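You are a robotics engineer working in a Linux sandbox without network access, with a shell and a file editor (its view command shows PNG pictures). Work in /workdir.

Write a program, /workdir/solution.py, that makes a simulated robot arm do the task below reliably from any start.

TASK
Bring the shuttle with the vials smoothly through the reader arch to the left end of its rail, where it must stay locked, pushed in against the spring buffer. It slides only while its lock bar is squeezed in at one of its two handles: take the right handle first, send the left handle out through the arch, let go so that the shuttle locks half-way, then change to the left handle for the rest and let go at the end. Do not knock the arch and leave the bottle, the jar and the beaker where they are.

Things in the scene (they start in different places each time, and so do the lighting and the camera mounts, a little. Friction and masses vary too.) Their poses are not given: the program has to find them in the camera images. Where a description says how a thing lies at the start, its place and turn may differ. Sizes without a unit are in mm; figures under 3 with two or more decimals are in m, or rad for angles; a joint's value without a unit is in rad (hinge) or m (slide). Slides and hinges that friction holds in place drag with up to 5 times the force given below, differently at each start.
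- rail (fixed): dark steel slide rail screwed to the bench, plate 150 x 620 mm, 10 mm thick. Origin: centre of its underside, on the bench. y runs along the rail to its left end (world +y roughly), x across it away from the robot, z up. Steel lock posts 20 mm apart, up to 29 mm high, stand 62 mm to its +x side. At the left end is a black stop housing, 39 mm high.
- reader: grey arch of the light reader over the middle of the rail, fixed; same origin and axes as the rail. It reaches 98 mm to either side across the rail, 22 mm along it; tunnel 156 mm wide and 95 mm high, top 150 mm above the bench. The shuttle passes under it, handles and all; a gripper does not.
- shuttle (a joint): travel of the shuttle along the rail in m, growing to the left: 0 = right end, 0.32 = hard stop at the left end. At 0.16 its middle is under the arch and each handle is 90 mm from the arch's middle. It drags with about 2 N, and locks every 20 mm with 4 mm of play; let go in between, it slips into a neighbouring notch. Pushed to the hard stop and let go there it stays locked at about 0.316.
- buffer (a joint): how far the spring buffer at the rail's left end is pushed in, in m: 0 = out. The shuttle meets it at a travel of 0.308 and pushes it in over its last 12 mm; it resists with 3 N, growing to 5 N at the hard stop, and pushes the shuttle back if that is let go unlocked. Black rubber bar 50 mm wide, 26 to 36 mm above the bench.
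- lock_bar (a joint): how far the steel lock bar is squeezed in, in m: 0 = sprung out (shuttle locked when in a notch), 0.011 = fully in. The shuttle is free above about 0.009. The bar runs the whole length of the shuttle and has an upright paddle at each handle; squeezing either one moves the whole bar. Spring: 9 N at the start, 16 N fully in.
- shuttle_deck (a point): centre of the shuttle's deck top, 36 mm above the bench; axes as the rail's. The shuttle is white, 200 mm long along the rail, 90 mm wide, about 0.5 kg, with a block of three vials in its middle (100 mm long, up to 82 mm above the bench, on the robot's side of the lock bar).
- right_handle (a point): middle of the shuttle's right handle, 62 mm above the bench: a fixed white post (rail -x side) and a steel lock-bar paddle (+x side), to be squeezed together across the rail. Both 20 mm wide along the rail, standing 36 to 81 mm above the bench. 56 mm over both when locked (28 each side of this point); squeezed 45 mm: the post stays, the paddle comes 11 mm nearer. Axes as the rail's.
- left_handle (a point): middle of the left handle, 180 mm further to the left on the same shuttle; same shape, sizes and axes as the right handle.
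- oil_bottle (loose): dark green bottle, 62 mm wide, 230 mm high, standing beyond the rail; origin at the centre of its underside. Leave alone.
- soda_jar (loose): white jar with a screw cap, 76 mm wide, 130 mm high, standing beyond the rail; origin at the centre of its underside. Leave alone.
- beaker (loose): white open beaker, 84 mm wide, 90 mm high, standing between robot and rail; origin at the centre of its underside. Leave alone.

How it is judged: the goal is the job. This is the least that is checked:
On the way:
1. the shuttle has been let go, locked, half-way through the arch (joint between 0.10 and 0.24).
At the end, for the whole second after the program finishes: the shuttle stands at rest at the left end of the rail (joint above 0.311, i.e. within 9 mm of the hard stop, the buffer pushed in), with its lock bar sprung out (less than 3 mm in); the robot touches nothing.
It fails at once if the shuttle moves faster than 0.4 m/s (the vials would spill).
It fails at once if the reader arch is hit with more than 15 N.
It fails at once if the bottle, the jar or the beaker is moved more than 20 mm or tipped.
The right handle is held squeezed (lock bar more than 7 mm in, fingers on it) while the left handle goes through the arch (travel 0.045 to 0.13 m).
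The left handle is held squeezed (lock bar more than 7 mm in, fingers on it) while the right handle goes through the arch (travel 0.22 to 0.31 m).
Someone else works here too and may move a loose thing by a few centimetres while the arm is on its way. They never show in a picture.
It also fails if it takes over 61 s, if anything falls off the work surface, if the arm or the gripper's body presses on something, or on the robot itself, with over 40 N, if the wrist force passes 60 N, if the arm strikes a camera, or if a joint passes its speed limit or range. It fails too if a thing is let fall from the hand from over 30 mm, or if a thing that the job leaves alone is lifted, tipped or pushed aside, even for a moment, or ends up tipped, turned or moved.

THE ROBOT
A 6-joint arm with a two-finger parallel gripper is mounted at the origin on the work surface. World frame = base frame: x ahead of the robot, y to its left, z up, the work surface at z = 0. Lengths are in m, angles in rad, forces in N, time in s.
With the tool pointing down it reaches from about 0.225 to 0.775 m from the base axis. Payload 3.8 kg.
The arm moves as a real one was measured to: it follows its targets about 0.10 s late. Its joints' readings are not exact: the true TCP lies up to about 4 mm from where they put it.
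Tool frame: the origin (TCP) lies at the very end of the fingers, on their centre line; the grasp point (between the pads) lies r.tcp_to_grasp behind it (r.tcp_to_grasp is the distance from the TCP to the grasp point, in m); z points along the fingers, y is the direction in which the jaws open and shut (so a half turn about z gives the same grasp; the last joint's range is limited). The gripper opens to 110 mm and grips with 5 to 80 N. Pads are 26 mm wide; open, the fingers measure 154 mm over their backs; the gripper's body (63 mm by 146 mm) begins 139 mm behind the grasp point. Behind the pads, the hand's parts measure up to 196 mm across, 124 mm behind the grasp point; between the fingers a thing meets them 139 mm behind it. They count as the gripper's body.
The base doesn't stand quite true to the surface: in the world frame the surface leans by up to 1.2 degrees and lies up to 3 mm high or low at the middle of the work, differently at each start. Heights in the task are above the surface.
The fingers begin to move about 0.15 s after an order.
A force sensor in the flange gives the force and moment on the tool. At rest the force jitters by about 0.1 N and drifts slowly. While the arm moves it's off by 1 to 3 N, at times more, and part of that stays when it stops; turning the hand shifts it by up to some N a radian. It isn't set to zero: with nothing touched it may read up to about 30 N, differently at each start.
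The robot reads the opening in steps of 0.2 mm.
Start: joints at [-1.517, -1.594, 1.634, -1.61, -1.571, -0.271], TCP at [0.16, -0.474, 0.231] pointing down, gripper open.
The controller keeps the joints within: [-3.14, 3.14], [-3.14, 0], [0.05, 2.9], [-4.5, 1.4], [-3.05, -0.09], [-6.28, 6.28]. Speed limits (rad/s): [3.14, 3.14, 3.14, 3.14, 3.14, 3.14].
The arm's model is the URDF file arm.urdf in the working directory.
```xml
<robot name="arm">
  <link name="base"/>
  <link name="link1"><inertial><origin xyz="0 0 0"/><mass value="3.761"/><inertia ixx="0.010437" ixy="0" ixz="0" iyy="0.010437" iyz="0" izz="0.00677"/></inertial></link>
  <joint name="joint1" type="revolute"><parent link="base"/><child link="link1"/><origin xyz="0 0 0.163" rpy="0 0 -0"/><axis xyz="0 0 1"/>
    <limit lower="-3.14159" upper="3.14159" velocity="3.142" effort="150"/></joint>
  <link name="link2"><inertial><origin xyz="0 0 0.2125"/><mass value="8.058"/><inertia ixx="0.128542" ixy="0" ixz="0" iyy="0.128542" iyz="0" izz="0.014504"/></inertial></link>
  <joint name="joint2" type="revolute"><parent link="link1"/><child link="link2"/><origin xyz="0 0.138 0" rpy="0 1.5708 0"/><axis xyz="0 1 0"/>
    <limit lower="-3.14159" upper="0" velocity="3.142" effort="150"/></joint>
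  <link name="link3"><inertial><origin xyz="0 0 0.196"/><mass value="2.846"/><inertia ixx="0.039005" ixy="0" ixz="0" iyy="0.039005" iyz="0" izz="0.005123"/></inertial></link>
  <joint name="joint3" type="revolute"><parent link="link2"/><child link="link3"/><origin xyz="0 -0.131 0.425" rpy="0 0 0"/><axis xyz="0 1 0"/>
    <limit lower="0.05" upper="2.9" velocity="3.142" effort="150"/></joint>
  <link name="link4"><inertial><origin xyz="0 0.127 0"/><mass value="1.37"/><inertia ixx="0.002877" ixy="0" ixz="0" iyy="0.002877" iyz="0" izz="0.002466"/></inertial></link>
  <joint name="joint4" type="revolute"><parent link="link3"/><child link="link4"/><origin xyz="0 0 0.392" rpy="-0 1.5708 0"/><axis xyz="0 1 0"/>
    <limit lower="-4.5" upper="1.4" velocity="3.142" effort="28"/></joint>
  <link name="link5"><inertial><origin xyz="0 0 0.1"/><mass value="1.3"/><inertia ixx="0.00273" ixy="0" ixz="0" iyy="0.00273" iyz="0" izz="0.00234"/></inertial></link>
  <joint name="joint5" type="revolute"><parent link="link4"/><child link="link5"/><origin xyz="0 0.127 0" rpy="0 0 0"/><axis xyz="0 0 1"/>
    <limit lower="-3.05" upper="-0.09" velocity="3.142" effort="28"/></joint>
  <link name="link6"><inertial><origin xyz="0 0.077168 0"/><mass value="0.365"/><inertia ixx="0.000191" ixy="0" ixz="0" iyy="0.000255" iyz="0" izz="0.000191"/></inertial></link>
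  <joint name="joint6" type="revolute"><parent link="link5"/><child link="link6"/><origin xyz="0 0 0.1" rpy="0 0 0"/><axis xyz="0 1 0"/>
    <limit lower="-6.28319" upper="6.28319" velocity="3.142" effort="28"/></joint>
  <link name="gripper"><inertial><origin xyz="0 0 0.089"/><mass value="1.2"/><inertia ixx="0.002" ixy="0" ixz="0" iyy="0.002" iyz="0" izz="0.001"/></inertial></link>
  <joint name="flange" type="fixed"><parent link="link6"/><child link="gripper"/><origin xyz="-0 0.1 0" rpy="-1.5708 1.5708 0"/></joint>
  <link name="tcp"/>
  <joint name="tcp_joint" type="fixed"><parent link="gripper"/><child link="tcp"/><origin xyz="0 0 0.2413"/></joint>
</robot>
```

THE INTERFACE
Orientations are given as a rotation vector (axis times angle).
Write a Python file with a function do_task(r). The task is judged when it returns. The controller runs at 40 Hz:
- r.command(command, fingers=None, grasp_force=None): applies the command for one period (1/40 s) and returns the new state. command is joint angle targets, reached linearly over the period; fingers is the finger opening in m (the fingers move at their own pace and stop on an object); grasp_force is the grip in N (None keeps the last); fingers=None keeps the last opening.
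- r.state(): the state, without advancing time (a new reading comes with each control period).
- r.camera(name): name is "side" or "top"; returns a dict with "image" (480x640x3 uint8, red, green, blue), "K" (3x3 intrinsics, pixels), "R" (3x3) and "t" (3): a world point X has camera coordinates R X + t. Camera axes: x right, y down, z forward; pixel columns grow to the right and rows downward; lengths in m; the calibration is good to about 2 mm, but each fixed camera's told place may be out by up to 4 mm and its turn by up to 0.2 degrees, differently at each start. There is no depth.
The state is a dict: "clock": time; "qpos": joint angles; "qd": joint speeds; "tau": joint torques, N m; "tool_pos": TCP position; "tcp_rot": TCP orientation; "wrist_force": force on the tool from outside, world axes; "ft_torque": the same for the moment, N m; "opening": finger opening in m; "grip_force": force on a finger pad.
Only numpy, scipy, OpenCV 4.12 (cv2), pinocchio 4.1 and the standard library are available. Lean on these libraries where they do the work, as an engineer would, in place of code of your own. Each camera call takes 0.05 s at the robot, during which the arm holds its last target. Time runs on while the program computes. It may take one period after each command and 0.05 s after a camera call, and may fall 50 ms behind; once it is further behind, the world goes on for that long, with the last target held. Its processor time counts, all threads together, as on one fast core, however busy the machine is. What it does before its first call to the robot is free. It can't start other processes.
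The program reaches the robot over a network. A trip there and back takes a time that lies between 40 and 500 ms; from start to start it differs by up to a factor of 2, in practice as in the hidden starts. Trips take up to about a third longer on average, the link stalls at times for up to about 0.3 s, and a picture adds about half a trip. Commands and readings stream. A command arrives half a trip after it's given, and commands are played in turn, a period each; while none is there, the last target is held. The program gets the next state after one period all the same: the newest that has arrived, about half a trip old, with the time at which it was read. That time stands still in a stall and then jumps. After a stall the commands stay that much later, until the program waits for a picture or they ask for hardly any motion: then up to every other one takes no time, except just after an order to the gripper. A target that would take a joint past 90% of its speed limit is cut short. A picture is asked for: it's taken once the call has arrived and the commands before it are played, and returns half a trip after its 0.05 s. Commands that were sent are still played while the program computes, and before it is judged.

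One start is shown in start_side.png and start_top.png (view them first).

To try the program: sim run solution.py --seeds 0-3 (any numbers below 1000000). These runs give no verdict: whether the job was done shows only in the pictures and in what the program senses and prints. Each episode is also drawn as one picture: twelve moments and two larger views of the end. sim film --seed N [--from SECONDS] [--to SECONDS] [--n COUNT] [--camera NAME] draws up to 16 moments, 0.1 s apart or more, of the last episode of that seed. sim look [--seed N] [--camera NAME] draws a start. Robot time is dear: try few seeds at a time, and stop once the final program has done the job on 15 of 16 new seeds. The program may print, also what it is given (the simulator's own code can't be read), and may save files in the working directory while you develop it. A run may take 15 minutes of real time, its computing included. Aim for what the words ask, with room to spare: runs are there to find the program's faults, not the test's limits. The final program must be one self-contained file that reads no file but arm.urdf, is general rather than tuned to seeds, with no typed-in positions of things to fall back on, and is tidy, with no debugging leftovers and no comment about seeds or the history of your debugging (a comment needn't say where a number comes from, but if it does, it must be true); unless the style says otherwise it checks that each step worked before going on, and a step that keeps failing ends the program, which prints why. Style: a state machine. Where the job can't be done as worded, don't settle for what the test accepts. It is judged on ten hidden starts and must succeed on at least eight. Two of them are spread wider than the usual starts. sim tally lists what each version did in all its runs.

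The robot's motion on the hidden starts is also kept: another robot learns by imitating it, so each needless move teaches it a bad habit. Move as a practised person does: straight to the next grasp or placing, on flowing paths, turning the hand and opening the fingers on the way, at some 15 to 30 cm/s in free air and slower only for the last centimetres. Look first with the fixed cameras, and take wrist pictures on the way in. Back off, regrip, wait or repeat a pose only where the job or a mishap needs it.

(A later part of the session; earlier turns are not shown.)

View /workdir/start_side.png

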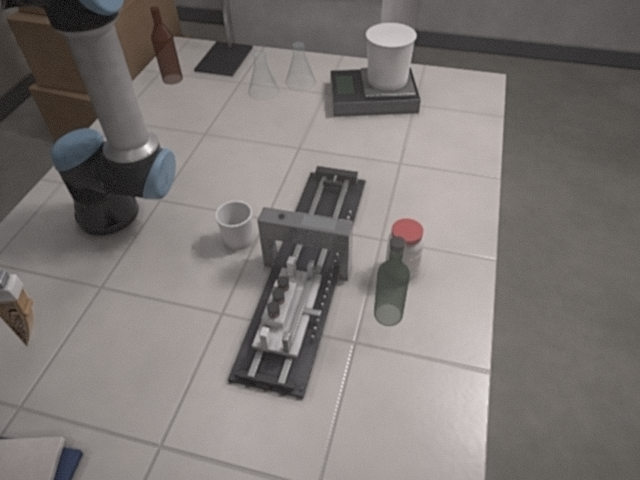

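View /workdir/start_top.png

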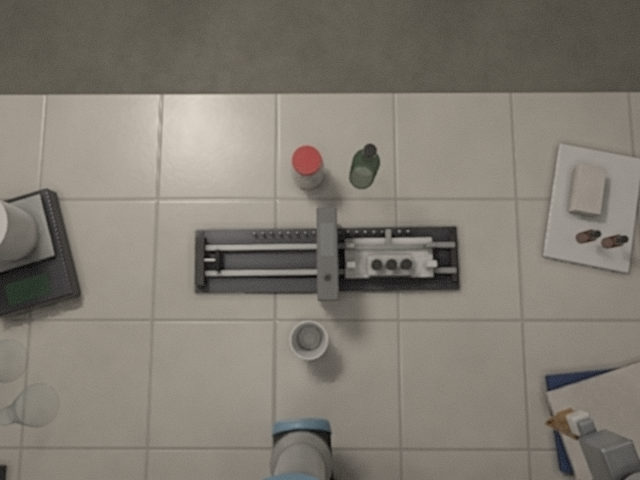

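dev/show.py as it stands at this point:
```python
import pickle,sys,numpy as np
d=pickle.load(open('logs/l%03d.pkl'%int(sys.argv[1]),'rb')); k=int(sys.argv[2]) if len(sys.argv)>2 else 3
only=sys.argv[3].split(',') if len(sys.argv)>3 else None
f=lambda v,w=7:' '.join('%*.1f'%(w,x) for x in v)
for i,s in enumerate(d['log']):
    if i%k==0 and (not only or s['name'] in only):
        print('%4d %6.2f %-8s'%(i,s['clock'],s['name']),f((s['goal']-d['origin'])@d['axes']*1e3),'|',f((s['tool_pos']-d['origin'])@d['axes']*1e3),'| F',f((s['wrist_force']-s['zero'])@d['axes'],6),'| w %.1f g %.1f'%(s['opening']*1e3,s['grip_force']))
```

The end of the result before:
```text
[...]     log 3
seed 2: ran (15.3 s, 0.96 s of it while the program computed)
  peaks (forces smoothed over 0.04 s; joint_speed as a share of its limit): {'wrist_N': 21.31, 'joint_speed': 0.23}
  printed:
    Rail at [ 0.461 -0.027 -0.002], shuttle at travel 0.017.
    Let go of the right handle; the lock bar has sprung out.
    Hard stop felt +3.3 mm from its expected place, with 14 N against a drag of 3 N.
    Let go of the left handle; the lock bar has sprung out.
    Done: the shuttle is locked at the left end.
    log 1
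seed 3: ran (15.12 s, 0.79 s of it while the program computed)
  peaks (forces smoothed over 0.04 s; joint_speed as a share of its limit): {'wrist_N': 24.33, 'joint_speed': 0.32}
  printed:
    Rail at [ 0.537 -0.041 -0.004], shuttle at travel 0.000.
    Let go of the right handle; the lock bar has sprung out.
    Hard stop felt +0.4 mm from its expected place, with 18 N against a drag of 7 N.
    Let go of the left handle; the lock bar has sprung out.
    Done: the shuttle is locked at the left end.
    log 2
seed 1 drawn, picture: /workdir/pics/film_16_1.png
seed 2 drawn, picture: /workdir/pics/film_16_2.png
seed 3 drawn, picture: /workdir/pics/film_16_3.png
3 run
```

```bash
cd /workdir; python3 dev/show.py 3 1 squeeze,release; python3 dev/show.py 3 2 push; python3 dev/show.py 2 1 squeeze
```

View /workdir/pics/film_16_1.png

```text
 118   4.07 squeeze     -5.5  -234.0    50.0 |    -5.6  -233.9    53.9 | F    0.3    0.6    0.5 | w 95.9 g 0.0
 119   4.10 squeeze     -5.5  -234.0    50.0 |    -5.6  -233.9    52.2 | F    0.1   -0.1   -1.0 | w 95.9 g 0.0
 120   4.12 squeeze     -5.5  -234.0    50.0 |    -5.6  -233.9    51.7 | F    0.6   -0.8    0.4 | w 95.9 g 0.0
 121   4.15 squeeze     -5.5  -234.0    50.0 |    -5.6  -233.9    50.8 | F   -0.1   -0.5    0.4 | w 95.9 g 0.0
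 122   4.17 squeeze     -5.5  -234.0    50.0 |    -5.6  -233.9    50.5 | F   -0.6   -0.1    0.3 | w 95.9 g 0.0
 123   4.20 squeeze     -5.5  -234.0    50.0 |    -5.6  -233.9    50.2 | F   -0.2   -0.4    0.6 | w 95.9 g 0.0
 124   4.22 squeeze     -5.5  -234.0    50.0 |    -5.6  -233.9    50.1 | F   -0.3   -0.3    0.2 | w 95.9 g 0.0
 125   4.25 squeeze     -5.5  -234.0    50.0 |    -5.6  -234.0    50.0 | F   -0.0   -0.1    0.1 | w 95.9 g 0.0
 126   4.28 squeeze     -5.5  -234.0    50.0 |    -5.5  -234.0    50.0 | F    0.1    0.1    0.1 | w 95.9 g 0.0
 127   4.28 squeeze     -5.5  -234.0    50.0 |    -5.5  -234.0    50.0 | F   -0.0    0.3   -0.0 | w 95.3 g 0.0
 128   4.32 squeeze     -5.5  -234.0    50.0 |    -5.5  -234.0    50.0 | F    0.1    0.1    0.3 | w 92.6 g 0.0
 129   4.35 squeeze     -5.5  -234.0    50.0 |    -5.5  -234.0    50.0 | F   -0.3    0.4    0.4 | w 88.6 g 0.0
 130   4.37 squeeze     -5.5  -234.0    50.0 |    -5.5  -234.0    50.0 | F   -0.1   -0.1    0.1 | w 86.1 g 0.0
 131   4.40 squeeze     -5.5  -234.0    50.0 |    -5.5  -234.0    50.0 | F   -0.1   -0.1   -0.0 | w 81.4 g 0.0
 132   4.42 squeeze     -5.5  -234.0    50.0 |    -5.5  -234.0    50.0 | F    0.1   -0.1    0.1 | w 78.6 g 0.0
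 133   4.44 squeeze     -5.5  -234.0    50.0 |    -5.5  -234.0    50.0 | F   -0.0   -0.1   -0.1 | w 74.9 g 0.0
 134   4.47 squeeze     -5.5  -234.0    50.0 |    -5.5  -234.0    50.0 | F    2.7   -0.5   -1.5 | w 69.7 g 3.0
 135   4.50 squeeze     -5.5  -234.0    50.0 |    -5.0  -234.0    50.2 | F    9.8   -0.1   -2.9 | w 65.8 g 4.8
 136   4.52 squeeze     -5.5  -234.0    50.0 |    -4.7  -234.0    50.2 | F   11.3   -0.9   -4.6 | w 63.0 g 5.2
 137   4.55 squeeze     -5.5  -234.0    50.0 |    -4.5  -234.0    50.3 | F   11.8   -0.8   -5.4 | w 57.9 g 5.8
 138   4.58 squeeze     -5.5  -234.0    50.0 |    -4.4  -234.0    50.3 | F   13.2   -1.1   -5.5 | w 54.0 g 6.4
 139   4.60 squeeze     -5.5  -234.0    50.0 |    -4.3  -234.0    50.3 | F   13.9   -1.3   -5.9 | w 50.0 g 6.9
 140   4.62 squeeze     -5.5  -234.0    50.0 |    -4.1  -234.0    50.3 | F   14.8   -1.6   -6.1 | w 46.1 g 7.4
 141   4.65 squeeze     -5.5  -234.0    50.0 |    -4.3  -234.0    50.3 | F    8.7   -1.6   -4.2 | w 43.1 g 20.0
 142   4.66 squeeze     -5.5  -234.0    50.0 |    -4.4  -234.0    50.3 | F   11.2   -2.0   -3.4 | w 43.1 g 20.0
 143   4.69 squeeze     -5.5  -234.0    50.0 |    -4.4  -234.0    50.3 | F   10.7   -1.1   -3.9 | w 43.1 g 20.0
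 144   4.72 squeeze     -5.5  -234.0    50.0 |    -4.4  -234.0    50.3 | F   10.9   -1.1   -4.0 | w 43.1 g 20.0
 209   6.34 release     -4.8   -94.0    50.2 |    -4.8   -98.8    50.5 | F   -3.5   -4.5    4.4 | w 42.6 g 32.0
 210   6.38 release     -4.8   -94.0    50.2 |    -4.8   -97.4    50.5 | F   -3.3   -4.3    4.4 | w 42.6 g 32.0
 211   6.40 release     -4.8   -94.0    50.2 |    -4.8   -96.5    50.5 | F   -2.9   -4.0    5.0 | w 42.4 g 32.0
 212   6.41 release     -4.8   -94.0    50.2 |    -4.8   -96.3    50.5 | F   -2.6   -4.2    4.9 | w 42.4 g 32.0
 213   6.44 release     -4.8   -94.0    50.2 |    -4.8   -95.5    50.5 | F   -2.0   -3.9    4.1 | w 42.4 g 32.0
 214   6.47 release     -4.8   -94.0    50.2 |    -4.8   -95.2    50.5 | F   -2.0   -4.3    3.7 | w 42.4 g 32.0
 215   6.50 release     -4.8   -94.0    50.2 |    -4.8   -94.9    50.5 | F   -1.7   -5.0    3.9 | w 42.4 g 32.0
 216   6.52 release     -4.8   -94.0    50.2 |    -4.8   -94.8    50.5 | F   -1.9   -5.0    4.0 | w 42.4 g 32.0
 217   6.55 release     -4.8   -94.0    50.2 |    -4.9   -94.8    50.5 | F   -1.5   -4.7    4.0 | w 42.4 g 32.0
 218   6.58 release     -4.8   -94.0    50.2 |    -4.7   -94.7    50.5 | F    3.5   -4.6    0.3 | w 44.1 g 13.2
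 219   6.59 release     -4.8   -94.0    50.2 |    -4.4   -94.7    50.6 | F   13.0   -4.8   -3.5 | w 46.1 g 8.2
 220   6.62 release     -4.8   -94.0    50.2 |    -3.7   -94.6    50.8 | F   14.3   -4.1   -6.4 | w 50.0 g 6.5
 221   6.64 release     -4.8   -94.0    50.2 |    -3.6   -94.5    50.8 | F   12.8   -4.4   -6.4 | w 52.4 g 6.1
 222   6.67 release     -4.8   -94.0    50.2 |    -3.7   -94.5    50.7 | F   11.4   -4.5   -5.5 | w 57.1 g 5.4
 223   6.69 release     -4.8   -94.0    50.2 |    -3.8   -94.5    50.7 | F    7.7   -2.2   -3.9 | w 59.9 g 4.1
 224   6.72 release     -4.8   -94.0    50.2 |    -4.0   -94.2    50.5 | F    8.6   -1.0   -2.3 | w 64.8 g 3.0
 225   6.75 release     -4.8   -94.0    50.2 |    -4.4   -94.1    50.4 | F    0.6   -0.2   -0.0 | w 70.3 g 0.0
 313   8.94 squeeze     -4.8    86.0    50.2 |    -5.0    86.0    52.8 | F   -0.6   -0.3   -1.2 | w 88.1 g 0.0
 314   8.97 squeeze     -4.8    86.0    50.2 |    -5.0    86.0    51.6 | F   -0.1    0.4   -0.2 | w 88.1 g 0.0
 315   9.00 squeeze     -4.8    86.0    50.2 |    -5.0    86.0    51.0 | F    0.4   -0.0    0.4 | w 88.1 g 0.0
 316   9.03 squeeze     -4.8    86.0    50.2 |    -5.0    86.0    50.6 | F    0.4   -0.6    0.3 | w 88.1 g 0.0
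 317   9.04 squeeze     -4.8    86.0    50.2 |    -5.0    86.0    50.5 | F    0.4   -0.2    0.3 | w 88.1 g 0.0
 318   9.07 squeeze     -4.8    86.0    50.2 |    -4.9    86.0    50.3 | F    0.1   -0.3    0.6 | w 88.1 g 0.0
 319   9.10 squeeze     -4.8    86.0    50.2 |    -4.9    86.0    50.3 | F    0.1    0.0    0.5 | w 88.1 g 0.0
 320   9.12 squeeze     -4.8    86.0    50.2 |    -4.9    86.0    50.2 | F    0.1   -0.1    0.5 | w 88.1 g 0.0
 321   9.15 squeeze     -4.8    86.0    50.2 |    -4.9    86.0    50.2 | F    0.3   -0.1    0.5 | w 88.1 g 0.0
 322   9.17 squeeze     -4.8    86.0    50.2 |    -4.9    86.0    50.2 | F   -0.3   -0.2    0.1 | w 86.9 g 0.0
 323   9.20 squeeze     -4.8    86.0    50.2 |    -4.8    86.0    50.2 | F    0.1    0.1   -0.0 | w 83.9 g 0.0
 324   9.22 squeeze     -4.8    86.0    50.2 |    -4.8    86.0    50.2 | F    0.2    0.1    0.1 | w 80.8 g 0.0
 325   9.25 squeeze     -4.8    86.0    50.2 |    -4.8    86.0    50.2 | F    0.3    0.2    0.1 | w 77.2 g 0.0
 326   9.27 squeeze     -4.8    86.0    50.2 |    -4.8    86.0    50.2 | F    0.3    0.2    0.1 | w 74.7 g 0.0
 327   9.30 squeeze     -4.8    86.0    50.2 |    -4.8    86.0    50.2 | F    0.1    0.1    0.2 | w 69.7 g 0.0
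 328   9.31 squeeze     -4.8    86.0    50.2 |    -4.8    86.0    50.2 | F    0.0    0.2    0.0 | w 68.2 g 0.0
 329   9.34 squeeze     -4.8    86.0    50.2 |    -4.7    86.0    50.3 | F   10.1    0.8   -1.8 | w 63.0 g 4.8
 330   9.37 squeeze     -4.8    86.0    50.2 |    -4.2    86.0    50.5 | F   10.6   -0.1   -4.5 | w 59.1 g 5.0
 331   9.38 squeeze     -4.8    86.0    50.2 |    -4.0    86.0    50.6 | F   10.7    0.1   -5.8 | w 56.5 g 5.3
 332   9.42 squeeze     -4.8    86.0    50.2 |    -3.8    86.0    50.6 | F   11.7    0.3   -6.4 | w 51.2 g 6.0
 333   9.44 squeeze     -4.8    86.0    50.2 |    -3.8    85.9    50.6 | F   -2.6    0.0   -0.4 | w 47.3 g 15.3
 334   9.47 squeeze     -4.8    86.0    50.2 |    -5.1    86.0    50.1 | F  -11.8    0.2    9.9 | w 43.7 g 20.2
 335   9.50 squeeze     -4.8    86.0    50.2 |    -5.4    86.0    50.1 | F   -9.1   -0.1    9.4 | w 43.3 g 20.1
 336   9.53 squeeze     -4.8    86.0    50.2 |    -5.5    86.0    50.2 | F   -8.7   -0.3    8.1 | w 43.3 g 20.0
 337   9.55 squeeze     -4.8    86.0    50.2 |    -5.5    86.0    50.2 | F   -8.4   -0.0    7.7 | w 43.3 g 20.0
 467  12.80 release     -6.6   253.0    51.1 |    -6.7   249.9    50.9 | F   -3.9  -17.9    4.3 | w 42.6 g 32.0
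 468  12.82 release     -6.6   253.0    51.1 |    -6.7   249.9    50.9 | F   -3.9  -18.7    4.4 | w 42.6 g 32.0
 469  12.85 release     -6.6   253.0    51.1 |    -6.7   250.0    50.9 | F   -3.9  -20.0    4.8 | w 42.6 g 32.0
 470  12.87 release     -6.6   253.0    51.1 |    -6.7   250.0    50.9 | F   -4.2  -20.8    4.6 | w 42.6 g 32.0
 471  12.90 release     -6.6   253.0    51.1 |    -6.7   250.0    50.8 | F   -3.9  -21.5    4.7 | w 42.6 g 32.0
 472  12.93 release     -6.6   253.0    51.1 |    -6.7   250.1    50.8 | F   -4.3  -22.2    4.9 | w 42.6 g 32.0
 473  12.95 release     -6.6   253.0    51.1 |    -6.7   250.1    50.8 | F   -4.5  -22.1    5.2 | w 42.6 g 32.0
 474  12.97 release     -6.6   253.0    51.1 |    -6.7   250.1    50.8 | F   -4.2  -22.6    4.7 | w 42.6 g 32.0
 475  13.00 release     -6.6   253.0    51.1 |    -6.7   250.1    50.8 | F   -4.3  -22.7    4.9 | w 42.6 g 32.0
 476  13.03 release     -6.6   253.0    51.1 |    -6.5   250.1    50.9 | F    1.2  -21.6    1.5 | w 44.1 g 13.9
 477  13.05 release     -6.6   253.0    51.1 |    -5.9   250.3    51.0 | F   12.3  -12.8   -4.5 | w 46.9 g 7.4
 478  13.07 release     -6.6   253.0    51.1 |    -5.3   250.8    51.3 | F   12.8   -9.2   -4.7 | w 50.0 g 6.3
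 479  13.10 release     -6.6   253.0    51.1 |    -5.1   251.1    51.4 | F   11.3   -8.6   -4.3 | w 53.6 g 5.8
 480  13.12 release     -6.6   253.0    51.1 |    -5.1   251.3    51.4 | F   10.5   -9.8   -3.7 | w 57.1 g 5.3
 481  13.15 release     -6.6   253.0    51.1 |    -5.2   251.5    51.4 | F    8.7   -8.9   -2.8 | w 61.1 g 4.7
 482  13.18 release     -6.6   253.0    51.1 |    -5.4   251.7    51.4 | F    1.0   -0.5    0.7 | w 64.8 g 0.4
 483  13.20 release     -6.6   253.0    51.1 |    -6.0   252.3    51.3 | F   -1.2    0.8    0.3 | w 70.1 g 0.0
 406  11.28 push        -6.3   239.1    50.9 |    -6.6   234.7    50.8 | F   -4.8   -4.0    3.1 | w 42.6 g 32.0
 408  11.31 push        -6.3   239.2    50.9 |    -6.6   236.1    50.8 | F   -4.5   -3.8    3.0 | w 42.6 g 32.0
 410  11.36 push        -6.3   239.7    51.0 |    -6.6   237.5    50.8 | F   -4.0   -7.1    3.6 | w 42.6 g 32.0
 412  11.43 push        -6.3   240.3    51.0 |    -6.6   238.0    50.8 | F   -3.6   -7.5    3.4 | w 42.6 g 32.0
 414  11.47 push        -6.3   240.9    51.0 |    -6.6   238.3    50.8 | F   -3.7   -8.4    3.2 | w 42.6 g 32.0
 416  11.53 push        -6.4   241.4    51.0 |    -6.6   238.7    50.8 | F   -3.5   -8.3    2.8 | w 42.6 g 32.0
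 418  11.57 push        -6.4   241.9    51.0 |    -6.6   239.2    50.8 | F   -3.3   -8.2    2.4 | w 42.6 g 32.0
 420  11.62 push        -6.4   242.3    51.0 |    -6.6   239.6    50.8 | F   -3.8   -8.0    2.1 | w 42.6 g 32.0
 422  11.68 push        -6.4   242.8    51.0 |    -6.6   240.2    50.8 | F   -3.3   -8.7    1.9 | w 42.6 g 32.0
 424  11.72 push        -6.4   243.4    51.0 |    -6.6   240.7    50.9 | F   -3.4   -8.6    1.9 | w 42.6 g 32.0
 426  11.78 push        -6.4   243.9    51.0 |    -6.6   241.2    50.9 | F   -3.1   -8.2    1.3 | w 42.6 g 32.0
 428  11.82 push        -6.5   244.3    51.0 |    -6.6   241.6    50.9 | F   -3.3   -8.7    1.6 | w 42.6 g 32.0
 430  11.87 push        -6.5   244.8    51.0 |    -6.6   242.0    50.9 | F   -3.3   -8.9    1.7 | w 42.6 g 32.0
 432  11.93 push        -6.5   245.3    51.0 |    -6.6   242.6    50.9 | F   -2.8   -9.0    1.9 | w 42.6 g 32.0
 434  11.97 push        -6.5   245.8    51.0 |    -6.6   243.0    50.9 | F   -2.5   -9.3    1.9 | w 42.6 g 32.0
 436  12.03 push        -6.5   246.3    51.0 |    -6.6   243.6    50.9 | F   -2.4   -9.4    1.7 | w 42.6 g 32.0
 438  12.07 push        -6.5   246.8    51.0 |    -6.6   244.0    50.9 | F   -2.5   -9.2    1.7 | w 42.6 g 32.0
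 440  12.12 push        -6.5   247.2    51.0 |    -6.6   244.5    50.9 | F   -2.3   -9.4    1.7 | w 42.6 g 32.0
 442  12.18 push        -6.5   247.7    51.0 |    -6.6   245.0    50.9 | F   -2.7   -9.1    1.6 | w 42.6 g 32.0
 444  12.22 push        -6.5   248.2    51.0 |    -6.7   245.5    50.9 | F   -2.7   -8.9    2.3 | w 42.6 g 32.0
 446  12.28 push        -6.5   248.7    51.1 |    -6.6   245.9    50.9 | F   -2.6   -9.1    1.9 | w 42.6 g 32.0
 448  12.32 push        -6.5   249.1    51.1 |    -6.7   246.4    50.9 | F   -2.4   -9.5    2.1 | w 42.6 g 32.0
 450  12.37 push        -6.6   249.6    51.1 |    -6.7   246.8    50.9 | F   -2.9   -9.4    1.9 | w 42.6 g 32.0
 452  12.43 push        -6.6   250.1    51.1 |    -6.7   247.3    50.9 | F   -2.8   -9.4    2.5 | w 42.6 g 32.0
 454  12.47 push        -6.6   250.5    51.1 |    -6.7   247.8    50.9 | F   -2.7   -9.3    2.4 | w 42.6 g 32.0
 456  12.53 push        -6.6   251.0    51.1 |    -6.7   248.2    50.9 | F   -2.7   -9.4    2.6 | w 42.6 g 32.0
 458  12.57 push        -6.6   251.5    51.1 |    -6.7   248.7    50.9 | F   -2.5   -9.1    2.7 | w 42.6 g 32.0
 460  12.62 push        -6.6   251.9    51.1 |    -6.7   249.2    50.9 | F   -2.3   -9.0    2.3 | w 42.6 g 32.0
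 462  12.68 push        -6.6   252.4    51.1 |    -6.7   249.6    50.9 | F   -2.5  -11.2    3.3 | w 42.6 g 32.0
 464  12.71 push        -6.6   252.8    51.1 |    -6.7   249.6    50.9 | F   -3.0  -13.4    3.8 | w 42.6 g 32.0
 466  12.78 push        -6.6   253.0    51.1 |    -6.7   249.8    50.9 | F   -3.8  -16.6    4.1 | w 42.6 g 32.0
  99   3.54 squeeze     -5.5  -250.0    50.0 |    -5.6  -249.9    52.4 | F   -1.2    0.4    0.3 | w 95.9 g 0.0
 100   3.57 squeeze     -5.5  -250.0    50.0 |    -5.6  -249.9    51.5 | F   -0.6    0.2    0.1 | w 95.9 g 0.0
 101   3.59 squeeze     -5.5  -250.0    50.0 |    -5.7  -249.9    50.9 | F   -0.0    0.1   -0.1 | w 95.9 g 0.0
 102   3.60 squeeze     -5.5  -250.0    50.0 |    -5.7  -249.9    50.7 | F   -0.1    0.0   -0.0 | w 95.9 g 0.0
 103   3.64 squeeze     -5.5  -250.0    50.0 |    -5.6  -249.9    50.2 | F    0.3   -0.4   -0.0 | w 95.9 g 0.0
 104   3.66 squeeze     -5.5  -250.0    50.0 |    -5.6  -249.9    50.1 | F   -0.1   -0.3    0.2 | w 95.9 g 0.0
 105   3.69 squeeze     -5.5  -250.0    50.0 |    -5.6  -250.0    50.0 | F   -0.4   -0.1   -0.1 | w 95.9 g 0.0
 106   3.72 squeeze     -5.5  -250.0    50.0 |    -5.6  -250.0    50.0 | F   -0.2   -0.2    0.2 | w 95.9 g 0.0
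 107   3.74 squeeze     -5.5  -250.0    50.0 |    -5.5  -250.0    50.0 | F    0.0    0.2    0.2 | w 95.9 g 0.0
 108   3.77 squeeze     -5.5  -250.0    50.0 |    -5.5  -250.0    50.0 | F    0.3    0.0   -0.1 | w 94.4 g 0.0
 109   3.79 squeeze     -5.5  -250.0    50.0 |    -5.5  -250.0    50.0 | F    0.2   -0.1   -0.0 | w 91.8 g 0.0
 110   3.82 squeeze     -5.5  -250.0    50.0 |    -5.5  -250.0    50.0 | F    0.1   -0.1    0.2 | w 88.6 g 0.0
 111   3.84 squeeze     -5.5  -250.0    50.0 |    -5.5  -250.0    50.0 | F   -0.3    0.0    0.0 | w 85.1 g 0.0
 112   3.87 squeeze     -5.5  -250.0    50.0 |    -5.5  -250.0    50.0 | F   -0.4    0.1    0.2 | w 81.4 g 0.0
 113   3.89 squeeze     -5.5  -250.0    50.0 |    -5.5  -250.0    50.0 | F   -0.1    0.3    0.1 | w 77.6 g 0.0
 114   3.91 squeeze     -5.5  -250.0    50.0 |    -5.5  -250.0    50.0 | F   -0.3    0.1   -0.2 | w 74.9 g 0.0
 115   3.93 squeeze     -5.5  -250.0    50.0 |    -5.5  -250.0    50.0 | F   -0.1    0.2    0.1 | w 70.9 g 0.0
 116   3.97 squeeze     -5.5  -250.0    50.0 |    -5.4  -250.0    50.0 | F    8.1    0.5   -1.6 | w 65.8 g 4.5
 117   3.98 squeeze     -5.5  -250.0    50.0 |    -5.0  -250.0    50.1 | F    9.3   -0.1   -2.5 | w 63.0 g 4.8
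 118   4.02 squeeze     -5.5  -250.0    50.0 |    -4.6  -250.0    50.3 | F   11.6   -0.1   -4.8 | w 57.9 g 5.4
 119   4.04 squeeze     -5.5  -250.0    50.0 |    -4.4  -250.0    50.3 | F   12.2   -0.7   -5.0 | w 54.0 g 5.9
 120   4.05 squeeze     -5.5  -250.0    50.0 |    -4.4  -250.0    50.3 | F   13.0   -0.7   -4.9 | w 52.4 g 6.2
 121   4.09 squeeze     -5.5  -250.0    50.0 |    -4.3  -250.0    50.4 | F    4.2   -0.6   -2.0 | w 46.1 g 13.0
 122   4.12 squeeze     -5.5  -250.0    50.0 |    -5.2  -250.0    50.1 | F   -4.2   -0.9    2.8 | w 42.9 g 20.1
 123   4.13 squeeze     -5.5  -250.0    50.0 |    -5.4  -250.0    50.0 | F    0.9   -0.0    3.6 | w 42.9 g 20.0
 124   4.17 squeeze     -5.5  -250.0    50.0 |    -5.4  -250.0    50.1 | F    0.7    0.2    2.3 | w 42.9 g 20.0
 125   4.19 squeeze     -5.5  -250.0    50.0 |    -5.4  -250.0    50.1 | F    0.8    0.3    1.8 | w 42.9 g 20.0
 301   8.59 squeeze     -6.1    90.0    51.1 |    -6.2    90.0    55.5 | F    0.2    0.7   -0.2 | w 88.1 g 0.0
 302   8.61 squeeze     -6.1    90.0    51.1 |    -6.2    90.0    54.5 | F   -0.2   -0.1   -0.6 | w 88.1 g 0.0
 303   8.64 squeeze     -6.1    90.0    51.1 |    -6.2    90.0    53.1 | F   -0.7    0.1    0.0 | w 88.1 g 0.0
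 304   8.66 squeeze     -6.1    90.0    51.1 |    -6.2    90.0    52.5 | F   -0.4    0.1    0.3 | w 88.1 g 0.0
 305   8.69 squeeze     -6.1    90.0    51.1 |    -6.3    90.0    51.7 | F   -0.3   -0.0    0.6 | w 88.1 g 0.0
 306   8.71 squeeze     -6.1    90.0    51.1 |    -6.2    90.0    51.5 | F   -0.0   -0.1    0.4 | w 88.1 g 0.0
 307   8.74 squeeze     -6.1    90.0    51.1 |    -6.2    90.0    51.2 | F   -0.2    0.3    0.4 | w 88.1 g 0.0
 308   8.77 squeeze     -6.1    90.0    51.1 |    -6.2    90.0    51.2 | F   -0.1    0.0    0.3 | w 88.1 g 0.0
 309   8.78 squeeze     -6.1    90.0    51.1 |    -6.2    90.0    51.1 | F   -0.2    0.1    0.4 | w 88.1 g 0.0
 310   8.82 squeeze     -6.1    90.0    51.1 |    -6.1    90.0    51.1 | F    0.2   -0.1   -0.1 | w 88.1 g 0.0
 311   8.83 squeeze     -6.1    90.0    51.1 |    -6.1    90.0    51.1 | F   -0.2   -0.3    0.5 | w 86.9 g 0.0
 312   8.86 squeeze     -6.1    90.0    51.1 |    -6.1    90.0    51.1 | F    0.2   -0.1   -0.2 | w 84.7 g 0.0
 313   8.89 squeeze     -6.1    90.0    51.1 |    -6.1    90.0    51.1 | F    0.0    0.2   -0.2 | w 80.8 g 0.0
 314   8.92 squeeze     -6.1    90.0    51.1 |    -6.1    90.0    51.1 | F   -0.1    0.1   -0.0 | w 77.2 g 0.0
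 315   8.94 squeeze     -6.1    90.0    51.1 |    -6.1    90.0    51.1 | F   -0.1    0.2   -0.0 | w 73.5 g 0.0
 316   8.95 squeeze     -6.1    90.0    51.1 |    -6.1    90.0    51.1 | F   -0.3    0.0    0.2 | w 72.1 g 0.0
 317   8.99 squeeze     -6.1    90.0    51.1 |    -6.1    90.0    51.1 | F    0.0    0.3   -0.5 | w 65.8 g 0.7
 318   9.02 squeeze     -6.1    90.0    51.1 |    -5.6    90.0    51.3 | F    9.8   -0.3   -3.4 | w 61.9 g 4.8
 319   9.04 squeeze     -6.1    90.0    51.1 |    -5.2    90.0    51.4 | F   10.4    0.4   -5.6 | w 57.9 g 5.2
 320   9.06 squeeze     -6.1    90.0    51.1 |    -5.1    90.0    51.5 | F   11.1    0.6   -6.1 | w 55.2 g 5.6
 321   9.08 squeeze     -6.1    90.0    51.1 |    -5.0    89.9    51.5 | F   12.1    0.9   -6.5 | w 51.2 g 6.1
 322   9.12 squeeze     -6.1    90.0    51.1 |    -5.1    89.9    51.4 | F   -3.0   -0.1   -1.1 | w 46.1 g 15.7
 323   9.14 squeeze     -6.1    90.0    51.1 |    -6.2    90.0    51.0 | F  -11.5   -0.7    7.8 | w 43.1 g 20.8
 324   9.17 squeeze     -6.1    90.0    51.1 |    -6.4    90.0    51.0 | F   -5.5   -1.0    7.0 | w 43.1 g 20.0
 325   9.19 squeeze     -6.1    90.0    51.1 |    -6.4    90.0    51.1 | F   -5.4   -1.2    5.3 | w 43.1 g 20.0
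 326   9.22 squeeze     -6.1    90.0    51.1 |    -6.4    90.0    51.1 | F   -5.5   -1.0    4.8 | w 43.1 g 20.0
```

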